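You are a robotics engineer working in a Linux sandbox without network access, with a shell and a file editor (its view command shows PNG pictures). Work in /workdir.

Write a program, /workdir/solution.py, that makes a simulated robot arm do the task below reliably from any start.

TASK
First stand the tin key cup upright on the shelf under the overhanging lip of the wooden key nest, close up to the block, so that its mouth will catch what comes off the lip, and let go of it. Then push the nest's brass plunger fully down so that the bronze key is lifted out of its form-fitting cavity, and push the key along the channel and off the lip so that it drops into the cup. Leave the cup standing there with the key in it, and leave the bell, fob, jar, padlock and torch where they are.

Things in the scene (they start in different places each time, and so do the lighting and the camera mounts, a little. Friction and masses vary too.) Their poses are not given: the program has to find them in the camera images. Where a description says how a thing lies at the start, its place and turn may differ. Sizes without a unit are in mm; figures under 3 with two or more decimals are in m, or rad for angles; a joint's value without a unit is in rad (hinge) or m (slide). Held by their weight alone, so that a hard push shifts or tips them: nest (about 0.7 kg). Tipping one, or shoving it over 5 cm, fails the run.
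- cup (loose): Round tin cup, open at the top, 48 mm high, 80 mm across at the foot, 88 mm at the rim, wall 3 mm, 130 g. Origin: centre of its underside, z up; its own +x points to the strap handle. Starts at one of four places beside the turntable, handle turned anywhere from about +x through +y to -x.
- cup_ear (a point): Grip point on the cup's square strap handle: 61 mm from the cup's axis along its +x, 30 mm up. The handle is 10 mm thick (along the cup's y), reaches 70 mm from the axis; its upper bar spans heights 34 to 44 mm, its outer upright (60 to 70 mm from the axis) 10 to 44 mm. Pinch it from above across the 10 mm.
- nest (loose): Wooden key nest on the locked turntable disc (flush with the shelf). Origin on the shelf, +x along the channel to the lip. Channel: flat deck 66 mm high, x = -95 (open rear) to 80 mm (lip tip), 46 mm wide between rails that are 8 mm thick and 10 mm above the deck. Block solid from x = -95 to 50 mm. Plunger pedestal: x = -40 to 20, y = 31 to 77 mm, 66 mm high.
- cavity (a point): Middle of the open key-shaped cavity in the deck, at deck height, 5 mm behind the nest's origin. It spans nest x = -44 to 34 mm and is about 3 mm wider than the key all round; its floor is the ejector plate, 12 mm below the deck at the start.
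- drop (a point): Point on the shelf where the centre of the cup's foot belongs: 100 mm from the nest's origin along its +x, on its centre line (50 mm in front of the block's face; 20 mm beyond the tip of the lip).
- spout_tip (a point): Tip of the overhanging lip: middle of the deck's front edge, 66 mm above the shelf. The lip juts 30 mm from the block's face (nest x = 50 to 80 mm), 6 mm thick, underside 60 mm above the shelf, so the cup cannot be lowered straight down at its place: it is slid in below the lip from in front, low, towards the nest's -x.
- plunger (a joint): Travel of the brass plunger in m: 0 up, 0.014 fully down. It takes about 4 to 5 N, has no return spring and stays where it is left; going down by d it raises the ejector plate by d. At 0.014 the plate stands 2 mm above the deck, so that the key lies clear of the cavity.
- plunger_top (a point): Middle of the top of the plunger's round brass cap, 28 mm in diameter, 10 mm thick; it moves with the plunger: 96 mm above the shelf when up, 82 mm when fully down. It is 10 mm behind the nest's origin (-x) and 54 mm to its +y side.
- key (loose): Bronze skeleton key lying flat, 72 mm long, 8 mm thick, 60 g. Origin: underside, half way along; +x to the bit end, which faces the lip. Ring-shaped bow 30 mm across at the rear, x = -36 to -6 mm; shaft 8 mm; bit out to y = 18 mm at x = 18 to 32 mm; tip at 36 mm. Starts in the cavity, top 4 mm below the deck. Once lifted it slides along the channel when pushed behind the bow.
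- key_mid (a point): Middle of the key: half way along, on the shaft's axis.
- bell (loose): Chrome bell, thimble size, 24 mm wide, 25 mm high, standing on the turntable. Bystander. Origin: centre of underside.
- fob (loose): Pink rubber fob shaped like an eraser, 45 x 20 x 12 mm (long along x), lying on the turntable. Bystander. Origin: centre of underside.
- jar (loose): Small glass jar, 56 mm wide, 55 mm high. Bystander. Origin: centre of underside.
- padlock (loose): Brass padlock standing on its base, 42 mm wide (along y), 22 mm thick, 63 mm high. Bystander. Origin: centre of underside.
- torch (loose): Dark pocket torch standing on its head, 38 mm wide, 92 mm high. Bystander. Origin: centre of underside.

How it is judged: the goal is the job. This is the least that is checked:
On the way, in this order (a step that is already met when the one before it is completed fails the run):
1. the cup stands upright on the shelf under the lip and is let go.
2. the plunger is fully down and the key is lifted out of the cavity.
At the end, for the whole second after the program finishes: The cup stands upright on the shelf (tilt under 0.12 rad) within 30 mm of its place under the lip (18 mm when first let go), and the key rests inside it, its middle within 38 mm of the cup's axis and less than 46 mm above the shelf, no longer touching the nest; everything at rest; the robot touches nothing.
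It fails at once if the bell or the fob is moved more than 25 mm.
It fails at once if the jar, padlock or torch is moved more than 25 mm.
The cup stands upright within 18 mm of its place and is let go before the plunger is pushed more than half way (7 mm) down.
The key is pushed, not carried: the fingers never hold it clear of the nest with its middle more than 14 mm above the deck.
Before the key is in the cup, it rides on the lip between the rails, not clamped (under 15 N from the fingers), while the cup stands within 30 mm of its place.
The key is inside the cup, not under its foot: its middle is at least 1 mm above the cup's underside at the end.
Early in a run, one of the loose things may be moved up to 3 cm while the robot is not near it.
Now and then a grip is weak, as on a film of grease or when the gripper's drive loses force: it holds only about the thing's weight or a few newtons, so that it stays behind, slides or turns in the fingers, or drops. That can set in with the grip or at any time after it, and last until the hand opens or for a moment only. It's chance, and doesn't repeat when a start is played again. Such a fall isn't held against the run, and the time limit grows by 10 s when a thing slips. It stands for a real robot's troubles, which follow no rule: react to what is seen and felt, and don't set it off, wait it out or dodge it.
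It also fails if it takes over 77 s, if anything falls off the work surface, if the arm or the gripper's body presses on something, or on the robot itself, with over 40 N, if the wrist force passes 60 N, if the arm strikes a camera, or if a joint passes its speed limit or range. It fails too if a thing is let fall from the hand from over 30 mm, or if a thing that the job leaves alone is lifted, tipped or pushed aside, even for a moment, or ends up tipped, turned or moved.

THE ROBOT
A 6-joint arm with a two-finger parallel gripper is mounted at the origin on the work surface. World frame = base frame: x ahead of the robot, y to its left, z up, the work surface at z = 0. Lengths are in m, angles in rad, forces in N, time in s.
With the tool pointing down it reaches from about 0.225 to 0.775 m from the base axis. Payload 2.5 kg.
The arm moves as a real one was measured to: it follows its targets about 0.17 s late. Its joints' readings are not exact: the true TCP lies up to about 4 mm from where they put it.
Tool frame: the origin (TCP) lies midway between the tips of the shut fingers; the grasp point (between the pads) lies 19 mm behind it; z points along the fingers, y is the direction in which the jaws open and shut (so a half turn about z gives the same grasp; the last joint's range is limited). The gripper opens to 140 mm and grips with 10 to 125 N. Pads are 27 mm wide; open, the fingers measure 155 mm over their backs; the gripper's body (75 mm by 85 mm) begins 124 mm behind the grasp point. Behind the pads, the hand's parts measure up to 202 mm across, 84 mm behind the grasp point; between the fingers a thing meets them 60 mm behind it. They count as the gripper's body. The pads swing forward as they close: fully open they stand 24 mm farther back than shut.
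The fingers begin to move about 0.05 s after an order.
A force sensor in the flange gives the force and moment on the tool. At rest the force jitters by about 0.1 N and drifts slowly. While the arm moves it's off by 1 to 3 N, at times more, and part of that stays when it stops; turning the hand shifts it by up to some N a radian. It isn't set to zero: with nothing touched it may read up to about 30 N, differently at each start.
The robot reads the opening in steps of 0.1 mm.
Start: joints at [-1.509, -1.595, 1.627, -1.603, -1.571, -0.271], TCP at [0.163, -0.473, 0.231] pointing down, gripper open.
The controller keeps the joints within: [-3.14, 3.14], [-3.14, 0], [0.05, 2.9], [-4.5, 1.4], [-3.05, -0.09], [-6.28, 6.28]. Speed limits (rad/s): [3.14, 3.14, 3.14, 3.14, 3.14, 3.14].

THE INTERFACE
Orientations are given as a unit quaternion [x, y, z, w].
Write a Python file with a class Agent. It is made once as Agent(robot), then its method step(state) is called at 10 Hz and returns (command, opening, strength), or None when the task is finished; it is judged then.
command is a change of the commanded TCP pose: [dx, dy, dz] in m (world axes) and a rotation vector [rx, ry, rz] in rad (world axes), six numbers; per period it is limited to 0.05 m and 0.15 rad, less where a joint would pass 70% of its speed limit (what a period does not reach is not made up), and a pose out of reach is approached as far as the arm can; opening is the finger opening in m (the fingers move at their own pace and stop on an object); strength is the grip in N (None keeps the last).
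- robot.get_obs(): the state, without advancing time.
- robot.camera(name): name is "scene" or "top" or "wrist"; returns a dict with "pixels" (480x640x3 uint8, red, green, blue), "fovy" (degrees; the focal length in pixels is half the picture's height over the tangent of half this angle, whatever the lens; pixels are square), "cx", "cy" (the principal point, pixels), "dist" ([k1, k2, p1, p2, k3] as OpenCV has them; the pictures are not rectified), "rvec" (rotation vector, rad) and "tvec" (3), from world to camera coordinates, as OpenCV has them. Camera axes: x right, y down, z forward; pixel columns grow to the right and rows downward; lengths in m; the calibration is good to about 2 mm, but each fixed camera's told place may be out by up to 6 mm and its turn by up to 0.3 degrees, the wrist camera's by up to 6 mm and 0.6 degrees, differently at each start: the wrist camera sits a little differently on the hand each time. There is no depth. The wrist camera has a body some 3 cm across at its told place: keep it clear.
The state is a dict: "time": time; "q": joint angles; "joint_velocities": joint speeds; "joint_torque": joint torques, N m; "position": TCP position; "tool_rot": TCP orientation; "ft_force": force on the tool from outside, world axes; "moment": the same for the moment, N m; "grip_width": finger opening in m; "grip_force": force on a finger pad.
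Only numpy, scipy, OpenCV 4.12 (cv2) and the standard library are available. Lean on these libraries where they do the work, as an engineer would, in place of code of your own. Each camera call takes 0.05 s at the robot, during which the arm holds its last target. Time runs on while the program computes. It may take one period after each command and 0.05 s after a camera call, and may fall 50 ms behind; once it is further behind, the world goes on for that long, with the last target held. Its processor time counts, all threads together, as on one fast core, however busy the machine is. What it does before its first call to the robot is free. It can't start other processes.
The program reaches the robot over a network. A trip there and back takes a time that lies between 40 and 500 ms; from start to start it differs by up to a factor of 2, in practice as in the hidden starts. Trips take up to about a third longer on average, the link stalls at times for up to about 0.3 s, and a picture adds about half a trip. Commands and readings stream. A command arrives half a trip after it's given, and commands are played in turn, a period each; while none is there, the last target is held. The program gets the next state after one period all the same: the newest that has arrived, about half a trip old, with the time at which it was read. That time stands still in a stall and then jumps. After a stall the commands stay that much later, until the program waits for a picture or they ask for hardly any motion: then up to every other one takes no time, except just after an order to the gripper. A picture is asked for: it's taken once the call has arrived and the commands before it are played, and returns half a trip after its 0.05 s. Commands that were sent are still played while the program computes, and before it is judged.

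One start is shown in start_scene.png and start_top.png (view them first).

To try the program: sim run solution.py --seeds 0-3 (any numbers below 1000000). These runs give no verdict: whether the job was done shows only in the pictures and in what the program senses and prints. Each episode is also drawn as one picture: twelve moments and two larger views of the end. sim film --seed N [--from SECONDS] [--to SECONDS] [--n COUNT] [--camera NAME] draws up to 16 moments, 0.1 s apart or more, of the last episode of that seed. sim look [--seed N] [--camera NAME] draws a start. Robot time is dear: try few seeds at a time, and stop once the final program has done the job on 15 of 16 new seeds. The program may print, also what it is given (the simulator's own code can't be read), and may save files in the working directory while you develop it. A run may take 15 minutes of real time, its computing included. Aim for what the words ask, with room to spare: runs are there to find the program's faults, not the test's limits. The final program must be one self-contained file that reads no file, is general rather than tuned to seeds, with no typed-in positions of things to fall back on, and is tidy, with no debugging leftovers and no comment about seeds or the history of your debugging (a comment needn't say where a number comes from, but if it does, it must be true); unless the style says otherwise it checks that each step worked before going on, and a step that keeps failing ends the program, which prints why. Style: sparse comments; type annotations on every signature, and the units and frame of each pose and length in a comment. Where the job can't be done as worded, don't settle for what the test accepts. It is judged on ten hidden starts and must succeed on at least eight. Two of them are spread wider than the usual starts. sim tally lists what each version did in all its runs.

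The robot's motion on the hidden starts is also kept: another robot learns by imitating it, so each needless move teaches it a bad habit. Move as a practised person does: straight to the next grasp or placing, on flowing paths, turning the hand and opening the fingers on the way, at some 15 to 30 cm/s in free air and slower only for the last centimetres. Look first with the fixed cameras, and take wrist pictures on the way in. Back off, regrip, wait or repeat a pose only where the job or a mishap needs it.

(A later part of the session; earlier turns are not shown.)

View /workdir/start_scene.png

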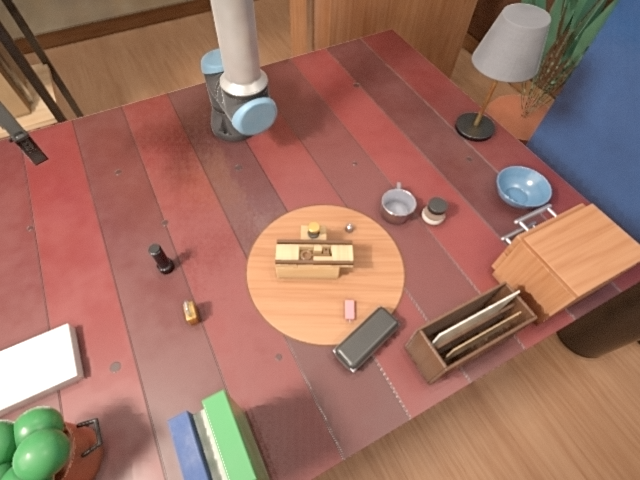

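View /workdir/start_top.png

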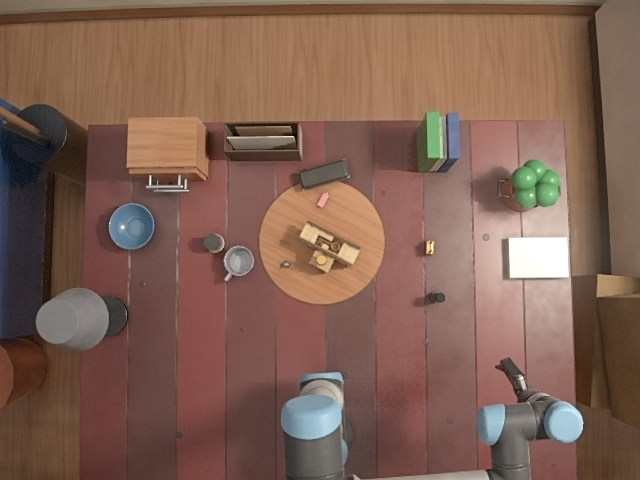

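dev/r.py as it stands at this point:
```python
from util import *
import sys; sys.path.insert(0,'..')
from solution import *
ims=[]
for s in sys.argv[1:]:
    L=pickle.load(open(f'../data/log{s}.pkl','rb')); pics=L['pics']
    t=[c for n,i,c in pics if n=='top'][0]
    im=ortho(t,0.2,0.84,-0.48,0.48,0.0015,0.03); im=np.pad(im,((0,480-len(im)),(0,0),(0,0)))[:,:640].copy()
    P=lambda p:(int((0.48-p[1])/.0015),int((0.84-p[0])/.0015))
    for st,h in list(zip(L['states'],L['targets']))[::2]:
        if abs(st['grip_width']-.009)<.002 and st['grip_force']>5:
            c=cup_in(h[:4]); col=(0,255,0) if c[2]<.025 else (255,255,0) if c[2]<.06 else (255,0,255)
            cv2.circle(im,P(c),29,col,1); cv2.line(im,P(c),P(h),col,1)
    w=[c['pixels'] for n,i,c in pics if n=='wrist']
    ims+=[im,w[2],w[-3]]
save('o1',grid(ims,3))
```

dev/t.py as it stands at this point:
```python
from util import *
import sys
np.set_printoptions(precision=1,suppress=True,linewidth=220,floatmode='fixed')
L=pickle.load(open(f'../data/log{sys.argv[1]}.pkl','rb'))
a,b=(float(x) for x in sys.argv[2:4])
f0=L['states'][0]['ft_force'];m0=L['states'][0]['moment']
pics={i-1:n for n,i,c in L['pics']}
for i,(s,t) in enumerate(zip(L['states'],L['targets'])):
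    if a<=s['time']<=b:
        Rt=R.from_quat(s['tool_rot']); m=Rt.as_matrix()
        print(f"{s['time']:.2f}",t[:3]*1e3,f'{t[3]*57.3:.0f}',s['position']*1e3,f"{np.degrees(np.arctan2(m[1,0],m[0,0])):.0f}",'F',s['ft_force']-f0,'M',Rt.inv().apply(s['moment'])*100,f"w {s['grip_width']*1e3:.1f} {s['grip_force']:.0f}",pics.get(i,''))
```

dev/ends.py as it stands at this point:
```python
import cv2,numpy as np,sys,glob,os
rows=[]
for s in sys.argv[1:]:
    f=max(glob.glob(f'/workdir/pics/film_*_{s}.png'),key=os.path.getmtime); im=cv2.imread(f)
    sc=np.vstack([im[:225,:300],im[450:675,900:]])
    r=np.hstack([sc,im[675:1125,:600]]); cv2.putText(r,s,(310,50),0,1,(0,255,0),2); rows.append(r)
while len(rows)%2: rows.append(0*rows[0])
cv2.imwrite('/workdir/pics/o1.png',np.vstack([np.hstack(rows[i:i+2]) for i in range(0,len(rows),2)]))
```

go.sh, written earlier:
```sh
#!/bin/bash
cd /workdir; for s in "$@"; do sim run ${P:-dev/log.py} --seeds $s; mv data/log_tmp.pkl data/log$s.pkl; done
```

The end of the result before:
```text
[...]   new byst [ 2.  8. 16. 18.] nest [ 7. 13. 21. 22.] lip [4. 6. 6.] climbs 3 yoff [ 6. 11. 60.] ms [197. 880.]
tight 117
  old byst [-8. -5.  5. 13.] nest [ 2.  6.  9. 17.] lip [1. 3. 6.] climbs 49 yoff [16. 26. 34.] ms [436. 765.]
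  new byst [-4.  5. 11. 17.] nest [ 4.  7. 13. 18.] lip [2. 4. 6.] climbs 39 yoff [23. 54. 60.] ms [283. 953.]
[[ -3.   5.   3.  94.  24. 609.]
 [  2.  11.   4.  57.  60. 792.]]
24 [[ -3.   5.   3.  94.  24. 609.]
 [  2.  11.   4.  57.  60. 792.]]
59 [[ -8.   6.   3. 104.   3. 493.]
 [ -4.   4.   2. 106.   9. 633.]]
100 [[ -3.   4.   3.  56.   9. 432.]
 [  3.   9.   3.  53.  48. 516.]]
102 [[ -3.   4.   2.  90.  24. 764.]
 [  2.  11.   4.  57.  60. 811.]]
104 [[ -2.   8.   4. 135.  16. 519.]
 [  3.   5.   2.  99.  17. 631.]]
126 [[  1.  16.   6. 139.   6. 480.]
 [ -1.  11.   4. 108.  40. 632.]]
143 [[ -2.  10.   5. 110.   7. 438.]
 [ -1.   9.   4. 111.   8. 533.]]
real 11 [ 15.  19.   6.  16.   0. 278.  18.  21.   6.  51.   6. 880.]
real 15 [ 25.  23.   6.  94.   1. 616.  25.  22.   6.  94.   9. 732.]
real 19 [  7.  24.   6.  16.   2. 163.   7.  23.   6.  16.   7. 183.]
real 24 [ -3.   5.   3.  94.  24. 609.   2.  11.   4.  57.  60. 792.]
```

```bash
cd /workdir && awk 'length>120{print FILENAME":"FNR": "length}' solution.py; dev/go.sh 101 103; sim tally | tail -2; cd dev; python3 r.py 101 103
```

View /workdir/pics/o1.png

```text
seed 101: ran (27.32 s, 3.0 s of it while the program computed)
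  peaks (forces smoothed over 0.04 s; joint_speed as a share of its limit): {'wrist_N': 18.43, 'joint_speed': 0.33}
  printed:
      nest 0.85 [0.6 2.9 0.  0.4]
      cup 1.0 [460.7 239.3   0.  101.7]
      cup 0.94 [461.4 237.7   0.  102.5]
      cup 0.95 [-28.4   5.2   0.    0. ]
      nest 0.81 [-0.1 -0.   0.   0.2]
      route zmax 57.15 gap 3.07 alpha 81.63
      held 0.97 [ 0.5 -0.5 -7.   0. ]
    At 11.2 s the cup turned in the fingers.
      cup 0.96 [-0.7  0.6  0.   0. ]
      nest 0.82 [ 0.  -0.   0.   0.2]
      route zmax 57.13 gap 3.11 alpha 84.18
    At 13.5 s the grip on the handle was weak.
      cup 0.94 [-0.2 -0.2  0.   0. ]
      nest 0.79 [-0.   0.2  0.   0.2]
      route zmax 57.12 gap 3.14 alpha 84.18
      held 0.94 [ 0.1  0.1 -1.2  0. ]
      held 0.85 [ 0.   0.1 -1.3  0. ]
      nest 0.8 [-4.4  2.   0.   0. ]
      nest 0.78 [0.1 0.3 0.  0.1]
      cup 0.69 [-0.3  0.3  0.   0. ]
      cup 0.76 [-1.  -0.1  0.   0. ]
      key 991.0 0.83 cup at [105.9   1.3  -0.4] nest z 0.4
    Done: the key lies in the cup.
seed 101 drawn, picture: /workdir/pics/film_53_101.png
1 run
seed 103: ran (17.4 s, 0.54 s of it while the program computed)
  peaks (forces smoothed over 0.04 s; joint_speed as a share of its limit): {'wrist_N': 19.05, 'joint_speed': 0.27}
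  printed:
      nest 0.65 [ -0.2 -23.4   0.   -0.1]
      cup 1.0 [ 460.8 -196.5    0.    92.7]
      cup 0.97 [ 460.  -191.1    0.    92.7]
      cup 1.0 [-15.  -8.   0.   0.]
      nest 0.74 [-2.1  3.8  0.   0.2]
      route zmax 16.0 gap 21.9 alpha 79.44
      held 0.86 [ 0.3 -0.2 -0.9  0. ]
      nest 0.7 [-1.8 -3.8  0.   0. ]
      nest 0.81 [ 0.5  1.2  0.  -0.2]
      cup 0.72 [1.3 0.8 0.  0. ]
      cup 0.76 [-0.7 -0.5  0.   0. ]
      key 865.0 0.82 cup at [105.4   0.7  -0.3] nest z 0.33
    Done: the key lies in the cup.
seed 103 drawn, picture: /workdir/pics/film_54_103.png
1 run
version 10, dev/log.py: 2 runs, on seeds 101,103; peak wrist force 19 N, highest fall 15 mm, largest shift of a thing to be left alone 0 mm
The program as it stands hasn't run.
```

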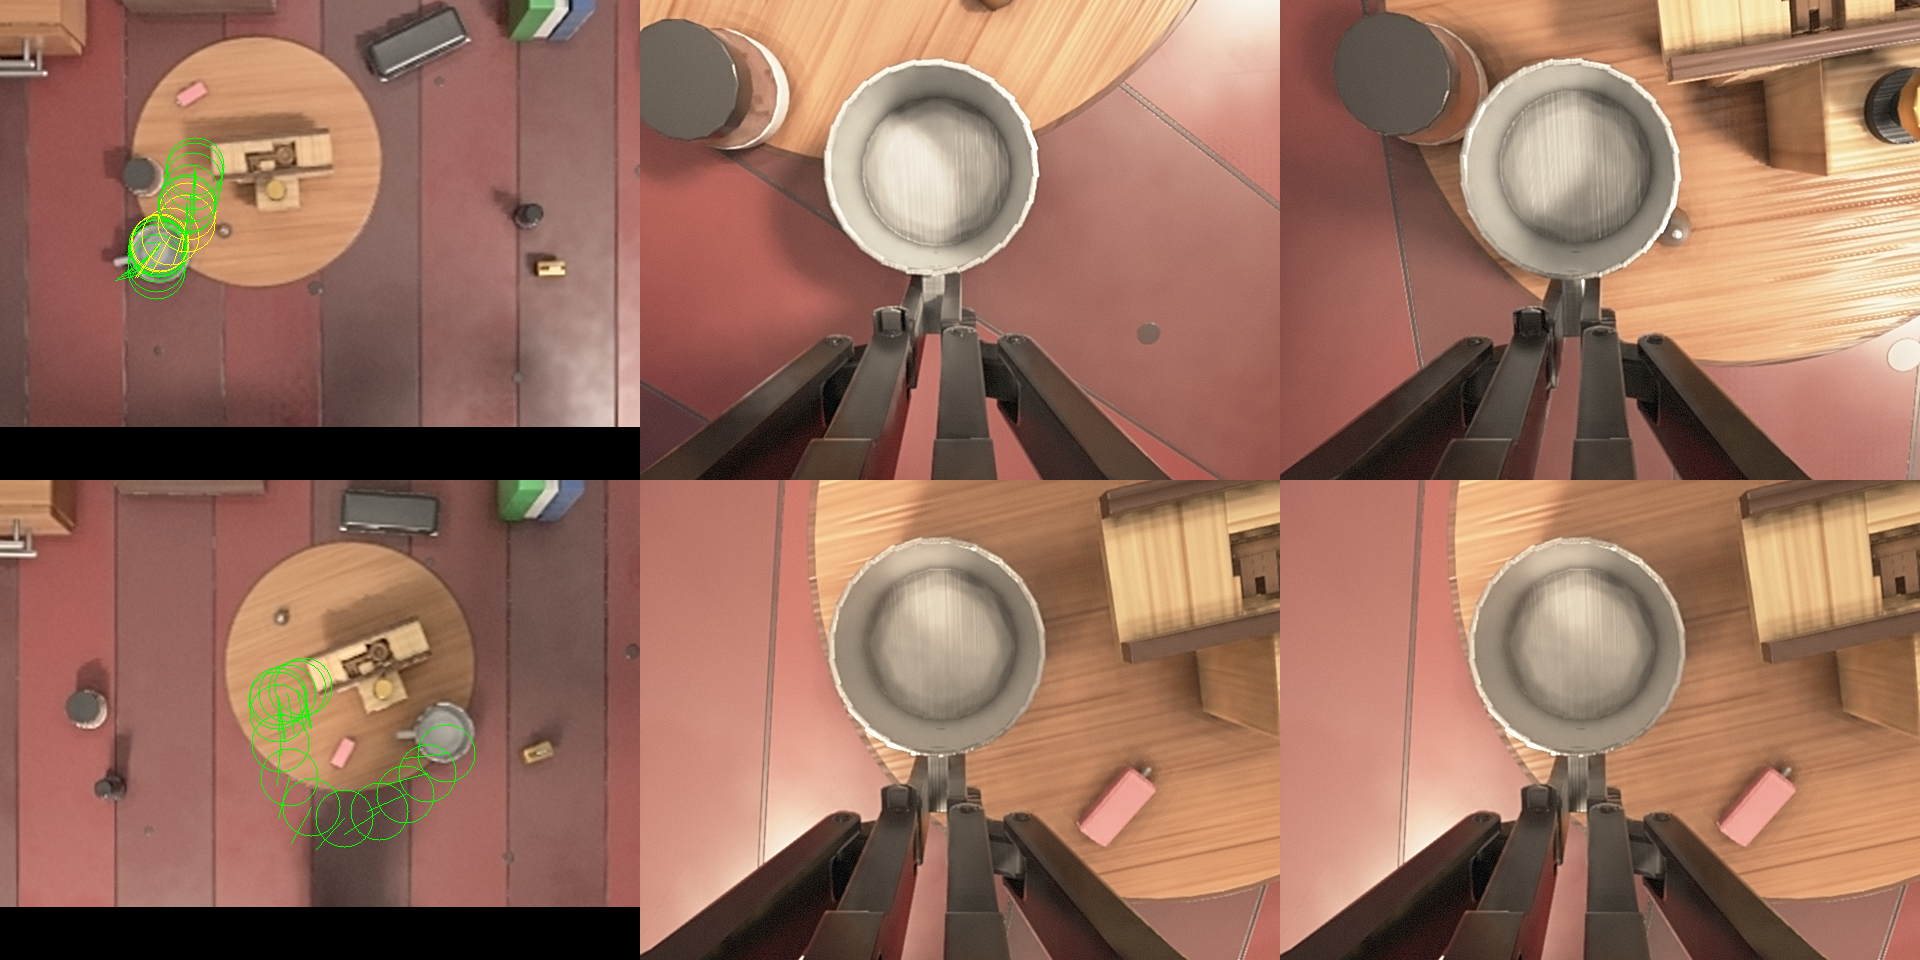

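```bash
cd /workdir/dev; python3 t.py 101 5.3 17 | cut -c1-150
```

```text
5.32 [419.5 306.2  18.6] -78 [424.5 305.5  49.2] -78 F [0.4 0.3 1.6] M [-10.1 -30.0 -40.1] w 28.1 0 
5.41 [419.5 306.2  14.4] -78 [421.6 305.9  39.7] -78 F [ 1.3 -0.3  0.0] M [-10.0 -31.5 -41.9] w 28.1 0 
5.53 [419.5 306.2  13.0] -78 [420.1 306.1  28.5] -78 F [-0.2 -0.9 -1.3] M [ -4.5 -33.9 -38.0] w 28.1 0 
5.62 [419.5 306.2  13.0] -78 [419.6 306.1  21.2] -78 F [ 0.4  0.2 -0.5] M [ -5.8 -31.3 -38.0] w 28.1 0 
5.72 [419.5 306.2  13.0] -78 [419.5 306.2  16.5] -78 F [0.0 0.9 0.7] M [ -3.3 -29.1 -37.1] w 28.1 0 
5.82 [419.5 306.2  15.8] -78 [419.4 306.1  14.3] -78 F [-0.1  0.2  0.4] M [ -4.0 -31.1 -39.1] w 28.1 0 scene
6.88 [419.9 306.1  23.1] -77 [419.6 306.3  13.2] -78 F [-0.2  0.2  2.5] M [ -7.5 -33.8 -35.5] w 9.1 21 
6.97 [420.9 305.6  27.6] -74 [419.4 306.1  13.6] -78 F [-0.3  0.2 -0.7] M [ -1.5 -28.5 -37.8] w 9.1 21 
7.08 [422.5 304.5  29.9] -70 [419.4 306.0  16.4] -78 F [ 0.2  0.2 -1.4] M [ -7.8 -30.9 -37.0] w 9.1 21 
7.17 [424.8 302.0  31.5] -64 [419.9 306.0  21.2] -77 F [-0.7  0.3 -0.4] M [ -8.7 -32.5 -33.9] w 9.1 21 
7.28 [427.0 298.4  34.1] -59 [420.7 305.6  25.6] -74 F [-0.7  0.8 -1.7] M [ -2.4 -44.2 -31.9] w 8.9 26 
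7.38 [428.8 294.7  37.2] -55 [422.3 304.4  28.8] -70 F [-1.6  0.2 -1.9] M [  0.2 -46.1 -28.6] w 8.9 26 
7.48 [429.9 291.9  39.7] -53 [424.3 302.1  31.0] -65 F [-1.1  0.8 -3.0] M [  4.5 -44.2 -25.6] w 8.9 26 
7.58 [430.2 290.9  40.7] -52 [426.3 299.0  33.5] -60 F [-1.5  0.4 -1.2] M [  6.2 -43.7 -17.9] w 8.9 26 
7.67 [430.2 290.9  39.2] -52 [427.9 296.0  36.1] -57 F [-0.6  0.9 -1.5] M [  5.6 -41.8 -18.9] w 8.9 26 wrist
7.92 [430.2 290.9  37.7] -52 [430.0 291.3  40.2] -53 F [-1.5  0.5 -1.2] M [  9.2 -38.5 -12.2] w 8.9 26 
8.03 [430.2 290.9  37.1] -52 [430.1 291.0  40.1] -53 F [-1.4  0.1 -1.3] M [  9.6 -41.6  -9.6] w 8.9 26 
8.13 [430.2 290.9  36.2] -52 [430.1 290.9  39.2] -52 F [-1.4 -0.1 -0.9] M [  9.3 -39.8 -10.2] w 8.9 26 
8.23 [430.2 290.9  35.0] -52 [430.1 290.9  38.0] -52 F [-1.5 -0.1 -1.1] M [  8.3 -42.2 -10.8] w 8.9 26 
8.32 [430.2 290.9  34.2] -52 [430.1 290.9  37.2] -52 F [-0.8 -0.2 -1.2] M [  7.7 -39.7 -12.5] w 8.9 26 
8.43 [430.2 290.9  33.2] -52 [430.1 290.9  36.2] -52 F [-0.4 -0.3 -1.2] M [  7.5 -42.4 -15.1] w 8.9 26 
8.53 [430.2 290.9  32.3] -52 [430.1 290.9  35.3] -52 F [-0.9  0.2 -1.4] M [  7.6 -41.1 -13.5] w 8.9 26 
8.63 [430.2 290.9  31.3] -52 [430.1 290.9  34.3] -52 F [-0.9 -0.2 -1.2] M [  7.0 -40.5 -12.6] w 8.9 26 
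8.72 [430.2 290.9  30.4] -52 [430.1 290.9  33.4] -52 F [-1.1 -0.3 -1.0] M [  9.0 -40.6 -11.4] w 8.9 26 
8.82 [430.2 290.9  29.5] -52 [430.1 290.9  32.5] -52 F [-1.1 -0.1 -1.2] M [  8.6 -39.9 -12.3] w 8.9 26 
8.84 [430.2 290.9  29.3] -52 [430.1 290.9  32.3] -52 F [-1.1  0.2 -1.0] M [  7.0 -39.2 -12.2] w 8.9 26 
8.84 [430.2 290.9  29.3] -52 [430.1 290.9  32.3] -52 F [-1.1  0.2 -1.0] M [  7.0 -39.2 -12.2] w 8.9 26 
9.12 [430.2 290.9  27.8] -52 [430.1 290.9  30.4] -52 F [-1.4  0.4 -0.6] M [  6.2 -37.5 -12.5] w 8.9 26 
9.22 [430.2 290.9  27.3] -52 [430.1 290.9  30.3] -52 F [-1.0  0.3 -0.4] M [  6.2 -36.9  -9.8] w 8.9 26 
9.32 [430.2 290.9  26.9] -52 [430.1 290.9  29.9] -52 F [-1.4  0.6 -1.5] M [  6.1 -39.8 -12.0] w 8.9 26 
9.43 [430.2 290.9  26.4] -52 [430.1 290.9  29.4] -52 F [-1.2  0.4 -1.6] M [  5.8 -39.8 -13.8] w 8.9 26 
9.53 [430.2 290.9  25.6] -52 [430.1 290.9  28.6] -52 F [-0.9  0.2 -1.0] M [  8.0 -39.6 -11.1] w 8.9 26 
9.63 [430.2 290.9  24.7] -52 [430.1 290.9  27.7] -52 F [-1.6 -0.3 -0.8] M [  9.7 -39.9  -9.2] w 8.9 26 
9.72 [430.2 290.9  24.2] -52 [430.1 290.9  27.2] -52 F [-0.7  0.1 -0.9] M [  8.9 -38.5 -10.8] w 8.9 26 
9.82 [430.2 290.9  23.6] -52 [430.1 290.9  26.6] -52 F [-1.4 -0.1 -0.5] M [  7.7 -38.6 -10.3] w 8.9 26 
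9.93 [430.2 290.9  23.0] -52 [430.1 290.9  26.0] -52 F [-1.3 -0.5 -0.3] M [  7.6 -39.1 -11.4] w 8.9 26 
10.03 [430.2 290.9  22.2] -52 [430.1 290.9  25.2] -52 F [-1.0 -0.3 -0.7] M [  7.6 -38.8 -12.5] w 8.9 26 
10.12 [430.2 290.9  21.6] -52 [430.1 290.9  24.6] -52 F [-1.3 -0.4 -0.9] M [  6.9 -37.9  -9.8] w 8.9 26 
10.22 [430.2 290.9  21.0] -52 [430.1 290.9  24.0] -52 F [-0.6 -0.4 -0.9] M [  7.3 -39.8 -13.9] w 8.9 26 
10.33 [430.2 290.9  20.3] -52 [430.1 290.9  23.3] -52 F [-0.8  0.0 -0.7] M [  6.4 -38.4 -11.7] w 8.9 26 
10.43 [430.2 290.9  19.6] -52 [430.1 290.9  22.6] -52 F [-0.9 -0.8 -0.5] M [  6.0 -38.4 -10.3] w 8.9 26 
10.53 [430.2 290.9  18.9] -52 [430.1 290.9  21.9] -52 F [-1.4 -0.2 -0.4] M [  8.0 -38.7 -11.5] w 8.9 26 
10.63 [430.2 290.9  18.4] -52 [430.2 290.9  21.4] -52 F [-1.0 -0.3  0.4] M [  3.5 -36.0 -11.9] w 9.0 26 
10.72 [430.2 290.9  17.9] -52 [430.3 290.9  20.9] -52 F [-1.5  0.2  1.8] M [  1.3 -33.7 -10.6] w 9.0 26 
10.83 [430.2 290.9  17.9] -52 [430.4 290.9  20.3] -52 F [-1.4  0.3  3.4] M [ -2.3 -29.7  -9.1] w 9.0 27 
10.93 [430.2 290.9  17.9] -52 [430.5 291.0  19.8] -52 F [-1.6  0.5  3.8] M [  1.7 -29.1 -10.3] w 9.0 27 
11.03 [430.2 290.9  17.9] -52 [430.5 291.0  19.2] -52 F [-1.4  0.7  3.5] M [  3.9 -31.5 -10.4] w 9.0 27 
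11.12 [430.2 290.9  17.9] -52 [430.4 291.0  18.6] -52 F [-0.5 -0.7  0.1] M [  8.5 -34.2 -13.2] w 13.0 0 
11.22 [429.9 291.1  15.8] -52 [430.2 290.9  18.1] -52 F [-1.1 -0.2 -0.0] M [  8.8 -33.5 -10.9] w 27.9 0 wrist
11.63 [429.6 291.4  13.7] -52 [430.2 290.9  17.9] -52 F [-1.5 -0.4  0.4] M [  9.9 -33.1 -12.1] w 28.1 0 
11.72 [429.5 291.5  13.0] -52 [430.2 291.0  17.6] -52 F [-1.8 -0.5  0.3] M [  9.9 -33.8  -8.7] w 28.1 0 
11.82 [429.5 291.5  13.0] -52 [430.0 291.1  16.0] -52 F [-1.8 -0.1  0.5] M [  8.1 -31.0  -8.6] w 28.1 0 
11.93 [429.5 291.5  13.0] -52 [429.7 291.3  14.4] -52 F [-1.6  0.2  0.9] M [  7.9 -29.8 -11.7] w 28.1 0 
12.02 [429.5 291.5  13.0] -52 [429.6 291.4  13.5] -52 F [-1.6  0.1  0.3] M [  7.3 -31.0  -9.9] w 28.1 0 scene
13.20 [429.5 291.5  13.0] -52 [429.6 291.5  13.1] -52 F [-1.1 -0.2  1.8] M [ 10.6 -24.8 -12.0] w 9.6 12 
13.30 [429.5 291.5  13.0] -52 [429.6 291.5  13.1] -52 F [-1.1 -0.1  1.6] M [ 12.2 -26.1  -9.5] w 9.6 12 
13.39 [429.5 291.5  13.0] -52 [429.6 291.5  13.1] -52 F [-1.1 -0.6  1.7] M [ 10.8 -26.7 -11.0] w 9.6 12 
13.49 [429.3 291.3  13.0] -52 [429.5 291.5  13.0] -52 F [-1.3 -0.3  0.1] M [  8.6 -31.6 -11.8] w 26.6 0 wrist
13.74 [429.3 291.3  13.0] -52 [429.5 291.5  13.0] -52 F [-1.2 -0.4  0.4] M [  7.2 -31.5 -12.4] w 28.1 0 
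13.83 [429.3 291.3  13.0] -52 [429.5 291.4  13.0] -52 F [-1.3 -0.1  0.4] M [  7.9 -32.6 -12.3] w 28.1 0 
13.93 [429.3 291.2  15.7] -52 [429.4 291.3  13.0] -52 F [-1.5 -0.2  0.2] M [  7.1 -32.8 -11.8] w 28.1 0 scene
15.06 [428.8 291.0  23.3] -52 [429.4 291.3  13.1] -52 F [-1.3  0.1  1.3] M [ 11.1 -30.8 -11.9] w 8.9 28 
15.16 [427.5 290.0  28.9] -49 [429.2 291.2  13.5] -52 F [-1.0  0.2 -1.4] M [  6.4 -43.5 -11.8] w 8.9 28 
15.26 [425.6 288.0  31.7] -45 [428.9 291.1  16.3] -52 F [-1.1  0.1 -1.4] M [  8.2 -41.0  -9.5] w 8.9 28 
15.36 [423.9 284.4  33.8] -40 [428.6 290.8  21.5] -51 F [-1.3  0.2 -2.1] M [ 11.3 -42.3  -9.0] w 8.9 28 
15.47 [423.4 280.3  36.7] -37 [427.5 289.9  26.9] -49 F [-0.5 -0.1 -1.1] M [ 12.2 -42.8  -8.6] w 8.9 28 
15.57 [423.6 276.9  39.6] -35 [425.9 287.9  30.4] -46 F [-1.4 -0.2 -2.0] M [ 13.9 -43.3  -0.7] w 8.9 28 
15.66 [423.7 275.6  40.8] -34 [424.5 285.1  32.9] -42 F [-1.6  0.1 -2.1] M [ 14.2 -43.2   0.5] w 8.9 28 
15.76 [424.0 273.4  42.9] -33 [423.8 281.5  35.7] -39 F [-2.6 -0.0 -1.1] M [ 14.2 -40.7   3.6] w 8.9 28 wrist
16.02 [425.5 265.9  49.8] -30 [423.6 276.1  40.3] -35 F [-1.7 -0.8 -2.4] M [ 17.7 -40.4   9.3] w 8.9 28 
16.11 [429.5 252.2  59.7] -26 [423.6 275.2  41.0] -34 F [-1.4 -0.5 -1.9] M [ 18.2 -42.5   7.6] w 8.9 28 
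16.21 [436.5 233.9  67.9] -22 [424.0 272.4  43.5] -33 F [-1.3 -0.6 -2.3] M [ 23.1 -45.0  10.8] w 8.9 28 
16.31 [444.2 220.3  70.1] -18 [425.7 265.5  49.3] -30 F [-1.3  1.3 -1.7] M [ 25.9 -47.7  13.4] w 8.9 28 
16.42 [452.2 213.0  65.9] -14 [430.1 252.2  58.2] -27 F [-2.8  0.3 -1.3] M [ 24.5 -47.3  18.7] w 8.9 28 
16.51 [460.8 208.1  52.8] -8 [435.9 238.4  64.6] -23 F [-2.5 -0.6 -0.3] M [ 16.9 -38.6  22.1] w 8.9 28 
16.61 [466.1 204.1  39.8] -4 [443.1 225.5  67.3] -19 F [-2.9 -1.8  0.4] M [ 13.7 -33.0  28.9] w 8.9 28 
16.72 [468.8 201.3  31.8] -1 [451.6 215.9  63.3] -14 F [-2.1 -2.1 -0.3] M [ 17.6 -29.0  33.8] w 8.9 28 
16.82 [469.7 200.4  29.0] -0 [459.0 209.8  53.4] -9 F [-1.8 -1.4 -1.2] M [ 23.4 -25.9  37.0] w 8.9 28 
16.91 [471.4 199.9  26.3] -0 [463.8 205.7  43.4] -5 F [-2.4 -1.6 -2.4] M [ 25.9 -25.8  42.7] w 8.9 28 wrist
```

```bash
cd /workdir && sim run solution.py --seeds 200-203 && python3 dev/ends.py 200 201 202 203; sim tally | tail -1
```

View /workdir/pics/o1.png

```text
seed 200: ran (18.31 s, 0.67 s of it while the program computed)
  peaks (forces smoothed over 0.04 s; joint_speed as a share of its limit): {'wrist_N': 24.68, 'joint_speed': 0.41}
  printed:
    Done: the key lies in the cup.
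seed 201: ran (17.88 s, 0.57 s of it while the program computed)
  peaks (forces smoothed over 0.04 s; joint_speed as a share of its limit): {'wrist_N': 19.36, 'joint_speed': 0.48}
  printed:
    Done: the key lies in the cup.
seed 202: ran (16.64 s, 0.61 s of it while the program computed)
  peaks (forces smoothed over 0.04 s; joint_speed as a share of its limit): {'wrist_N': 22.56, 'joint_speed': 0.23}
  printed:
    Done: the key lies in the cup.
seed 203: ran (20.57 s, 0.67 s of it while the program computed)
  peaks (forces smoothed over 0.04 s; joint_speed as a share of its limit): {'wrist_N': 20.93, 'joint_speed': 0.56}
  printed:
    Done: the key lies in the cup.
seed 200 drawn, picture: /workdir/pics/film_58_200.png
seed 201 drawn, picture: /workdir/pics/film_58_201.png
seed 202 drawn, picture: /workdir/pics/film_58_202.png
seed 203 drawn, picture: /workdir/pics/film_58_203.png
4 run
version 11, solution.py as it stands: 4 runs, on seeds 200-203; peak wrist force 25 N, highest fall 14 mm, largest shift of a thing to be left alone 0 mm
```

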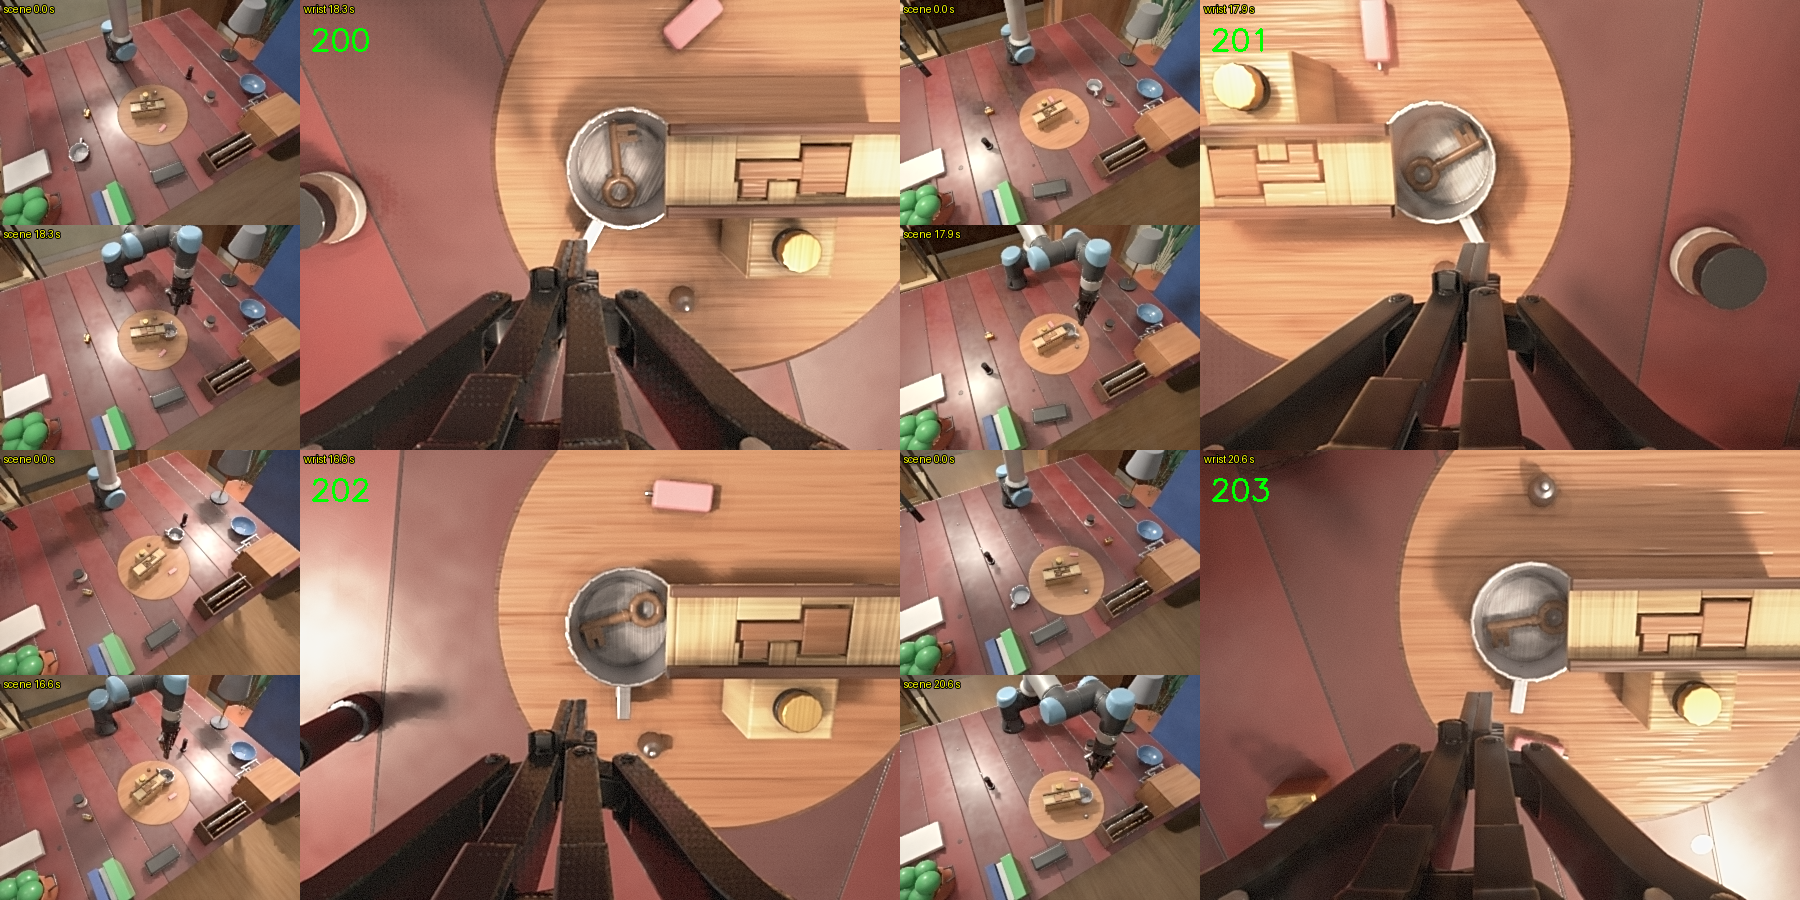

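```bash
cd /workdir && sim run solution.py --seeds 204-207 && python3 dev/ends.py 204 205 206 207; sim tally | tail -1
```

View /workdir/pics/o1.png

```text
seed 204: ran (18.03 s, 0.68 s of it while the program computed)
  peaks (forces smoothed over 0.04 s; joint_speed as a share of its limit): {'wrist_N': 22.02, 'joint_speed': 0.47}
  printed:
    Done: the key lies in the cup.
seed 205: ran (19.27 s, 0.72 s of it while the program computed)
  peaks (forces smoothed over 0.04 s; joint_speed as a share of its limit): {'wrist_N': 25.88, 'joint_speed': 0.39}
  printed:
    Done: the key lies in the cup.
seed 206: ran (18.53 s, 0.69 s of it while the program computed)
  peaks (forces smoothed over 0.04 s; joint_speed as a share of its limit): {'wrist_N': 18.26, 'joint_speed': 0.45}
  printed:
    Done: the key lies in the cup.
seed 207: ran (21.28 s, 0.92 s of it while the program computed)
  peaks (forces smoothed over 0.04 s; joint_speed as a share of its limit): {'wrist_N': 23.67, 'joint_speed': 0.62}
  printed:
    At 5.3 s the grip on the handle was weak.
    Done: the key lies in the cup.
seed 204 drawn, picture: /workdir/pics/film_62_204.png
seed 205 drawn, picture: /workdir/pics/film_62_205.png
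seed 206 drawn, picture: /workdir/pics/film_62_206.png
seed 207 drawn, picture: /workdir/pics/film_62_207.png
4 run
version 11, solution.py as it stands: 8 runs, on seeds 200-207; peak wrist force 26 N, highest fall 15 mm, largest shift of a thing to be left alone 0 mm
```

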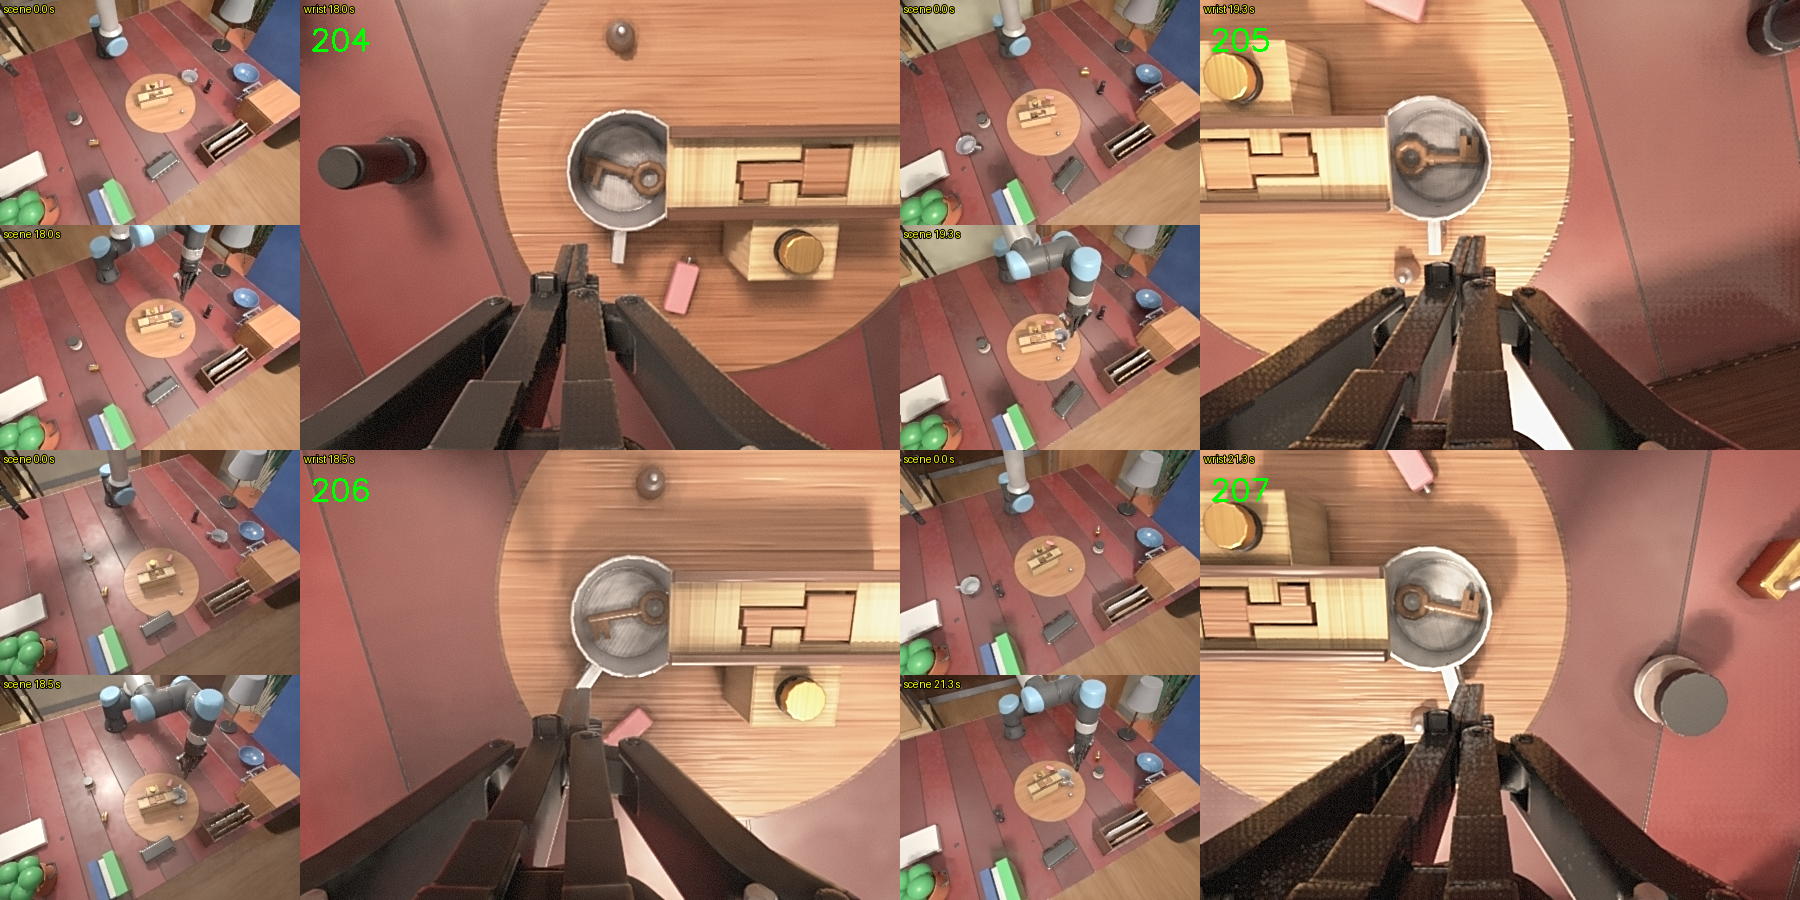

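```bash
cd /workdir && sim run solution.py --seeds 208-211 && python3 dev/ends.py 208 209 210 211; sim tally | tail -1
```

View /workdir/pics/o1.png

```text
seed 208: ran (19.37 s, 0.77 s of it while the program computed)
  peaks (forces smoothed over 0.04 s; joint_speed as a share of its limit): {'wrist_N': 21.44, 'joint_speed': 0.5}
  printed:
    At 5.4 s the grip went weak.
    Done: the key lies in the cup.
seed 209: ran (18.28 s, 0.73 s of it while the program computed)
  peaks (forces smoothed over 0.04 s; joint_speed as a share of its limit): {'wrist_N': 24.64, 'joint_speed': 0.56}
  printed:
    Done: the key lies in the cup.
seed 210: ran (18.57 s, 0.71 s of it while the program computed)
  peaks (forces smoothed over 0.04 s; joint_speed as a share of its limit): {'wrist_N': 19.33, 'joint_speed': 0.35}
  printed:
    Done: the key lies in the cup.
seed 211: ran (19.32 s, 0.56 s of it while the program computed)
  peaks (forces smoothed over 0.04 s; joint_speed as a share of its limit): {'wrist_N': 18.54, 'joint_speed': 0.44}
  printed:
    Done: the key lies in the cup.
seed 208 drawn, picture: /workdir/pics/film_66_208.png
seed 209 drawn, picture: /workdir/pics/film_66_209.png
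seed 210 drawn, picture: /workdir/pics/film_66_210.png
seed 211 drawn, picture: /workdir/pics/film_66_211.png
4 run
version 11, solution.py as it stands: 12 runs, on seeds 200-211; peak wrist force 26 N, highest fall 15 mm, largest shift of a thing to be left alone 0 mm
```

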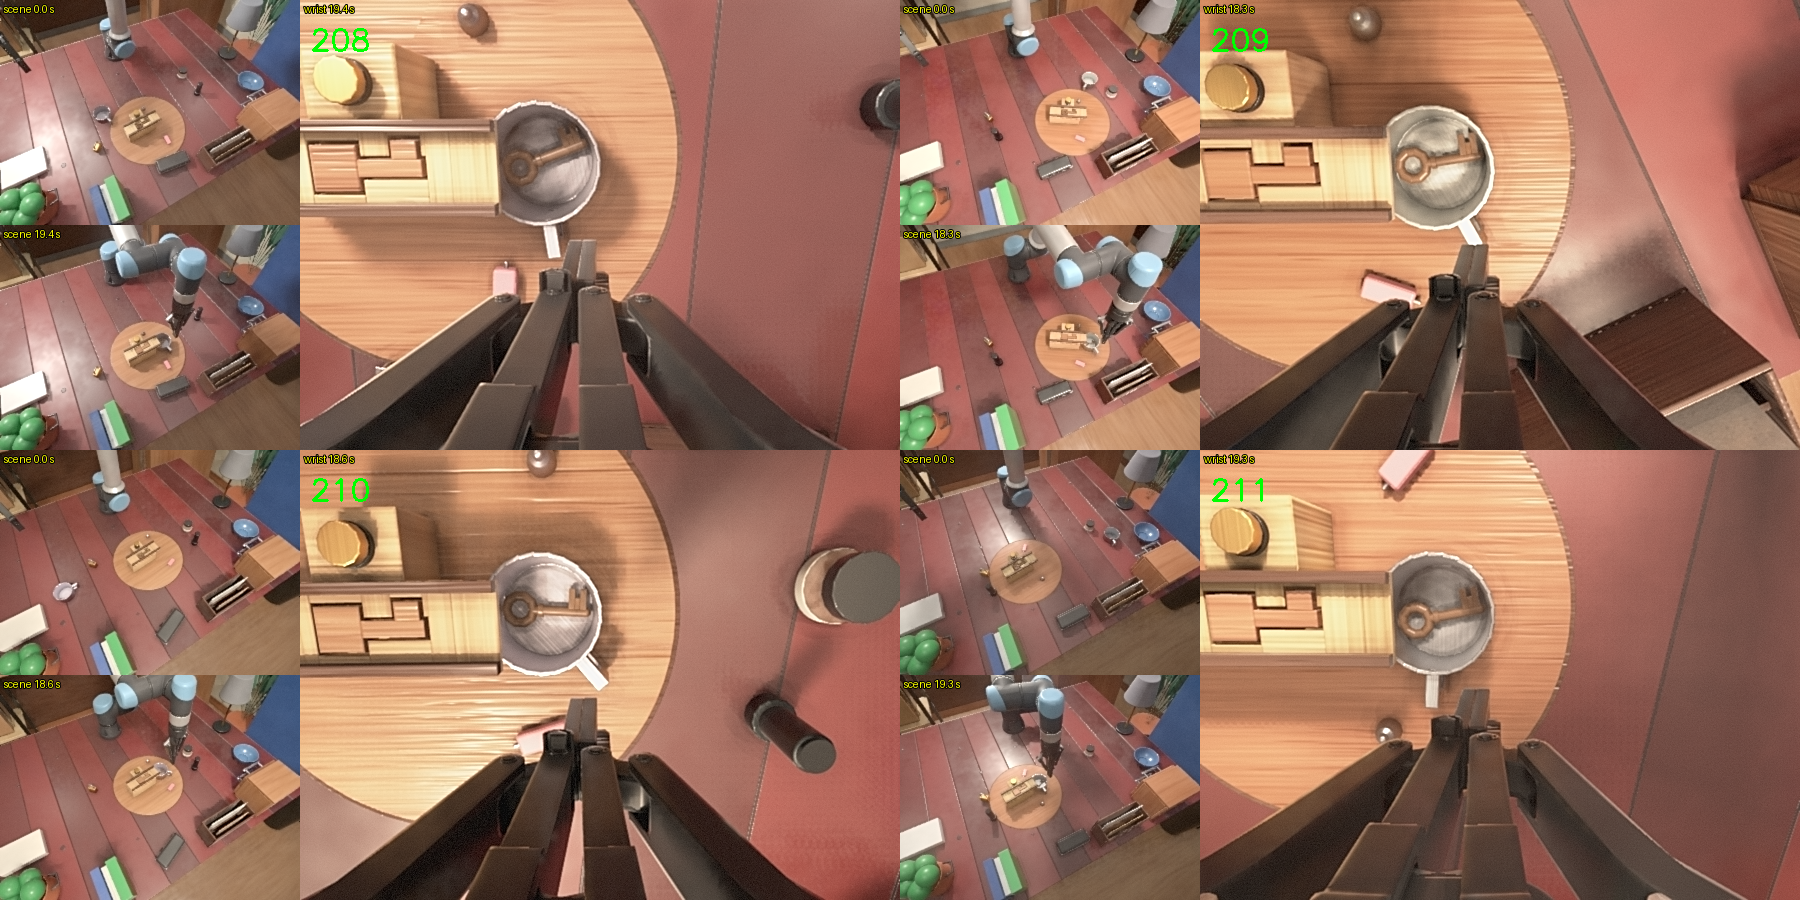

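```bash
cd /workdir && sim run solution.py --seeds 212-215 && python3 dev/ends.py 212 213 214 215; sim tally
```

View /workdir/pics/o1.png

```text
seed 212: ran (18.44 s, 0.6 s of it while the program computed)
  peaks (forces smoothed over 0.04 s; joint_speed as a share of its limit): {'wrist_N': 16.16, 'joint_speed': 0.28}
  printed:
    Done: the key lies in the cup.
seed 213: ran (18.56 s, 0.58 s of it while the program computed)
  peaks (forces smoothed over 0.04 s; joint_speed as a share of its limit): {'wrist_N': 17.7, 'joint_speed': 0.39}
  printed:
    Done: the key lies in the cup.
seed 214: ran (21.7 s, 0.53 s of it while the program computed)
  peaks (forces smoothed over 0.04 s; joint_speed as a share of its limit): {'wrist_N': 22.92, 'joint_speed': 0.38}
  printed:
    At 10.0 s the cup turned in the fingers.
    Done: the key lies in the cup.
seed 215: ran (19.03 s, 0.53 s of it while the program computed)
  peaks (forces smoothed over 0.04 s; joint_speed as a share of its limit): {'wrist_N': 24.41, 'joint_speed': 0.35}
  printed:
    Done: the key lies in the cup.
seed 212 drawn, picture: /workdir/pics/film_70_212.png
seed 213 drawn, picture: /workdir/pics/film_70_213.png
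seed 214 drawn, picture: /workdir/pics/film_70_214.png
seed 215 drawn, picture: /workdir/pics/film_70_215.png
4 run
version 1, dev/cap.py: 28 runs, on seeds 0-23,101,103; peak wrist force 0 N, highest fall 0 mm, largest shift of a thing to be left alone 0 mm
version 2, dev/log.py: 7 runs, on seeds 1,4,15,19,21; peak wrist force 22 N, highest fall 22 mm, largest shift of a thing to be left alone 0 mm
version 3, dev/log.py: 8 runs, on seeds 11,30-34; peak wrist force 23 N, highest fall 11 mm, largest shift of a thing to be left alone 0 mm
version 4, dev/f1.py: 1 runs, on seeds 19; peak wrist force 16 N, highest fall 11 mm, largest shift of a thing to be left alone 0 mm
version 5, dev/f1.py: 1 runs, on seeds 21; peak wrist force 23 N, highest fall 10 mm, largest shift of a thing to be left alone 0 mm
version 6, dev/log.py: 1 runs, on seeds 40; peak wrist force 24 N, highest fall 9 mm, largest shift of a thing to be left alone 0 mm
version 7, dev/f2.py: 1 runs, on seeds 40; peak wrist force 24 N, highest fall 9 mm, largest shift of a thing to be left alone 0 mm
version 8, dev/f2.py: 1 runs, on seeds 40; peak wrist force 24 N, highest fall 8 mm, largest shift of a thing to be left alone 0 mm
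version 9, solution.py: 4 runs, on seeds 100-103; peak wrist force 20 N, highest fall 16 mm, largest shift of a thing to be left alone 0 mm
version 10, dev/log.py: 2 runs, on seeds 101,103; peak wrist force 19 N, highest fall 15 mm, largest shift of a thing to be left alone 0 mm
version 11, solution.py as it stands: 16 runs, on seeds 200-215; peak wrist force 26 N, highest fall 15 mm, largest shift of a thing to be left alone 0 mm
```

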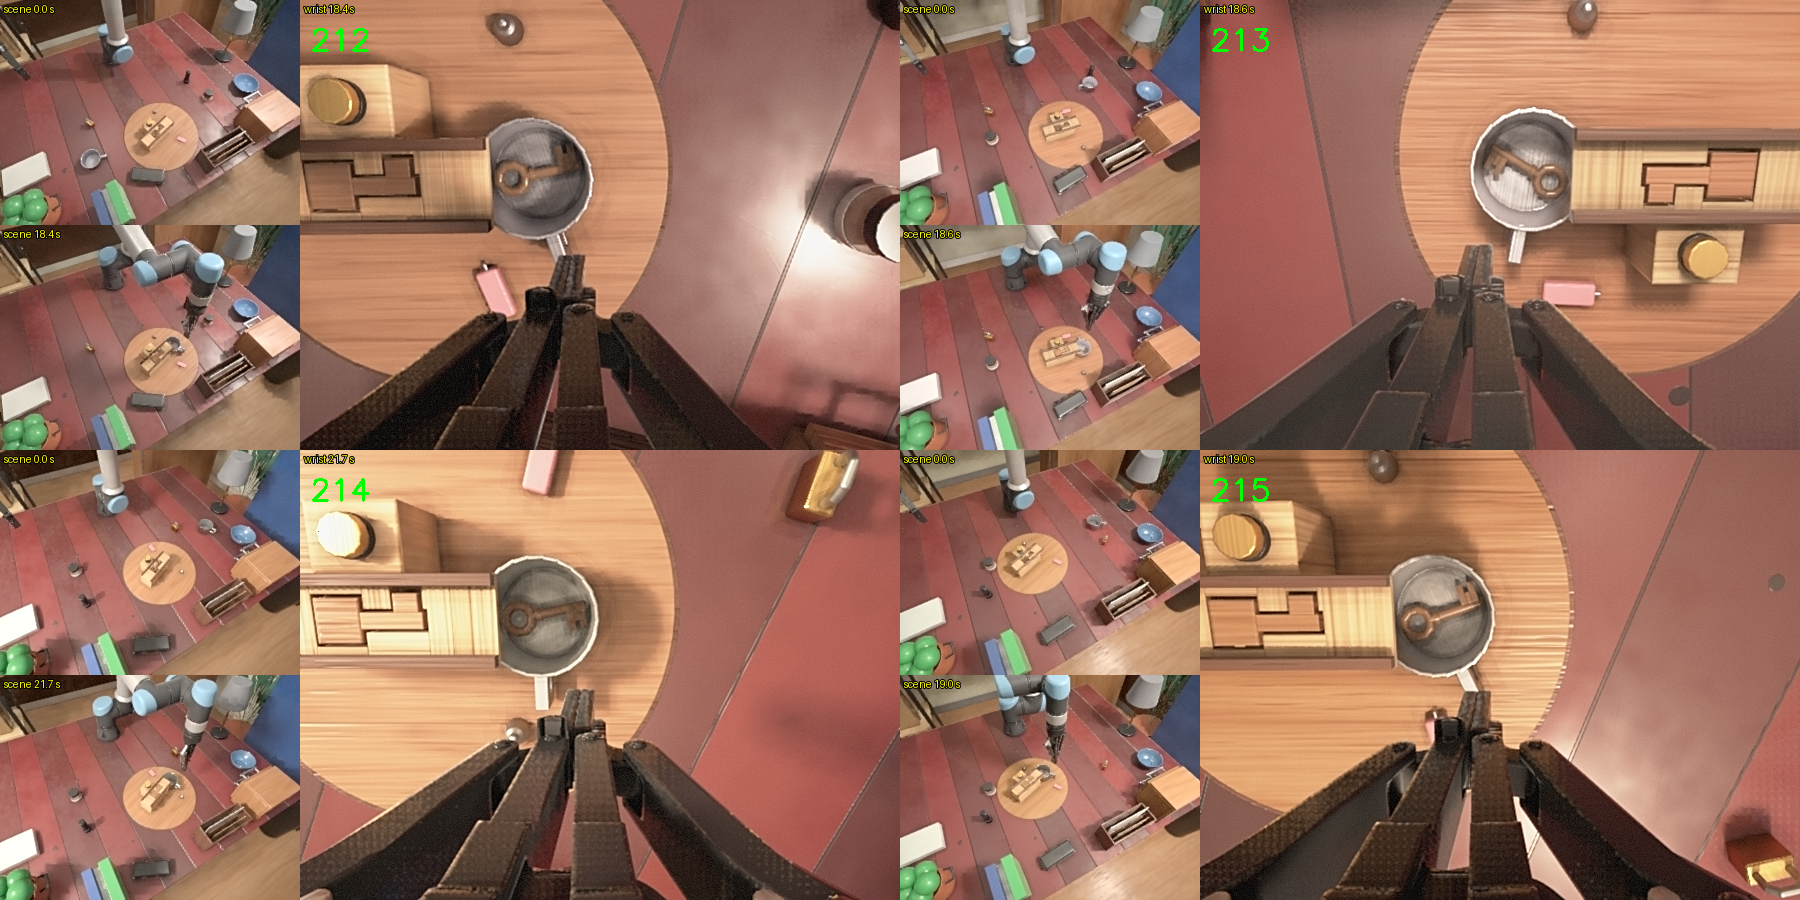

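```bash
cd /workdir && grep -niE "seed|debug|todo|open\(|pickle" solution.py; python3 - <<'EOF'
import ast,re
src=open('solution.py').read(); t=ast.parse(src)
print('unannotated:',[f.name for f in ast.walk(t) if isinstance(f,ast.FunctionDef) and (f.returns is None or any(a.annotation is None and a.arg!='self' for a in f.args.args))])
names={n.id for n in ast.walk(t) if isinstance(n,ast.Name) and n.id.isupper()}|{f.name for f in ast.walk(t) if isinstance(f,ast.FunctionDef)}
print('used once:',[n for n in names if len(re.findall(r'\b'+n+r'\b',src))<2])
EOF
sim tally | tail -1
```

```text
unannotated: []
used once: []
version 11, solution.py as it stands: 16 runs, on seeds 200-215; peak wrist force 26 N, highest fall 15 mm, largest shift of a thing to be left alone 0 mm
```

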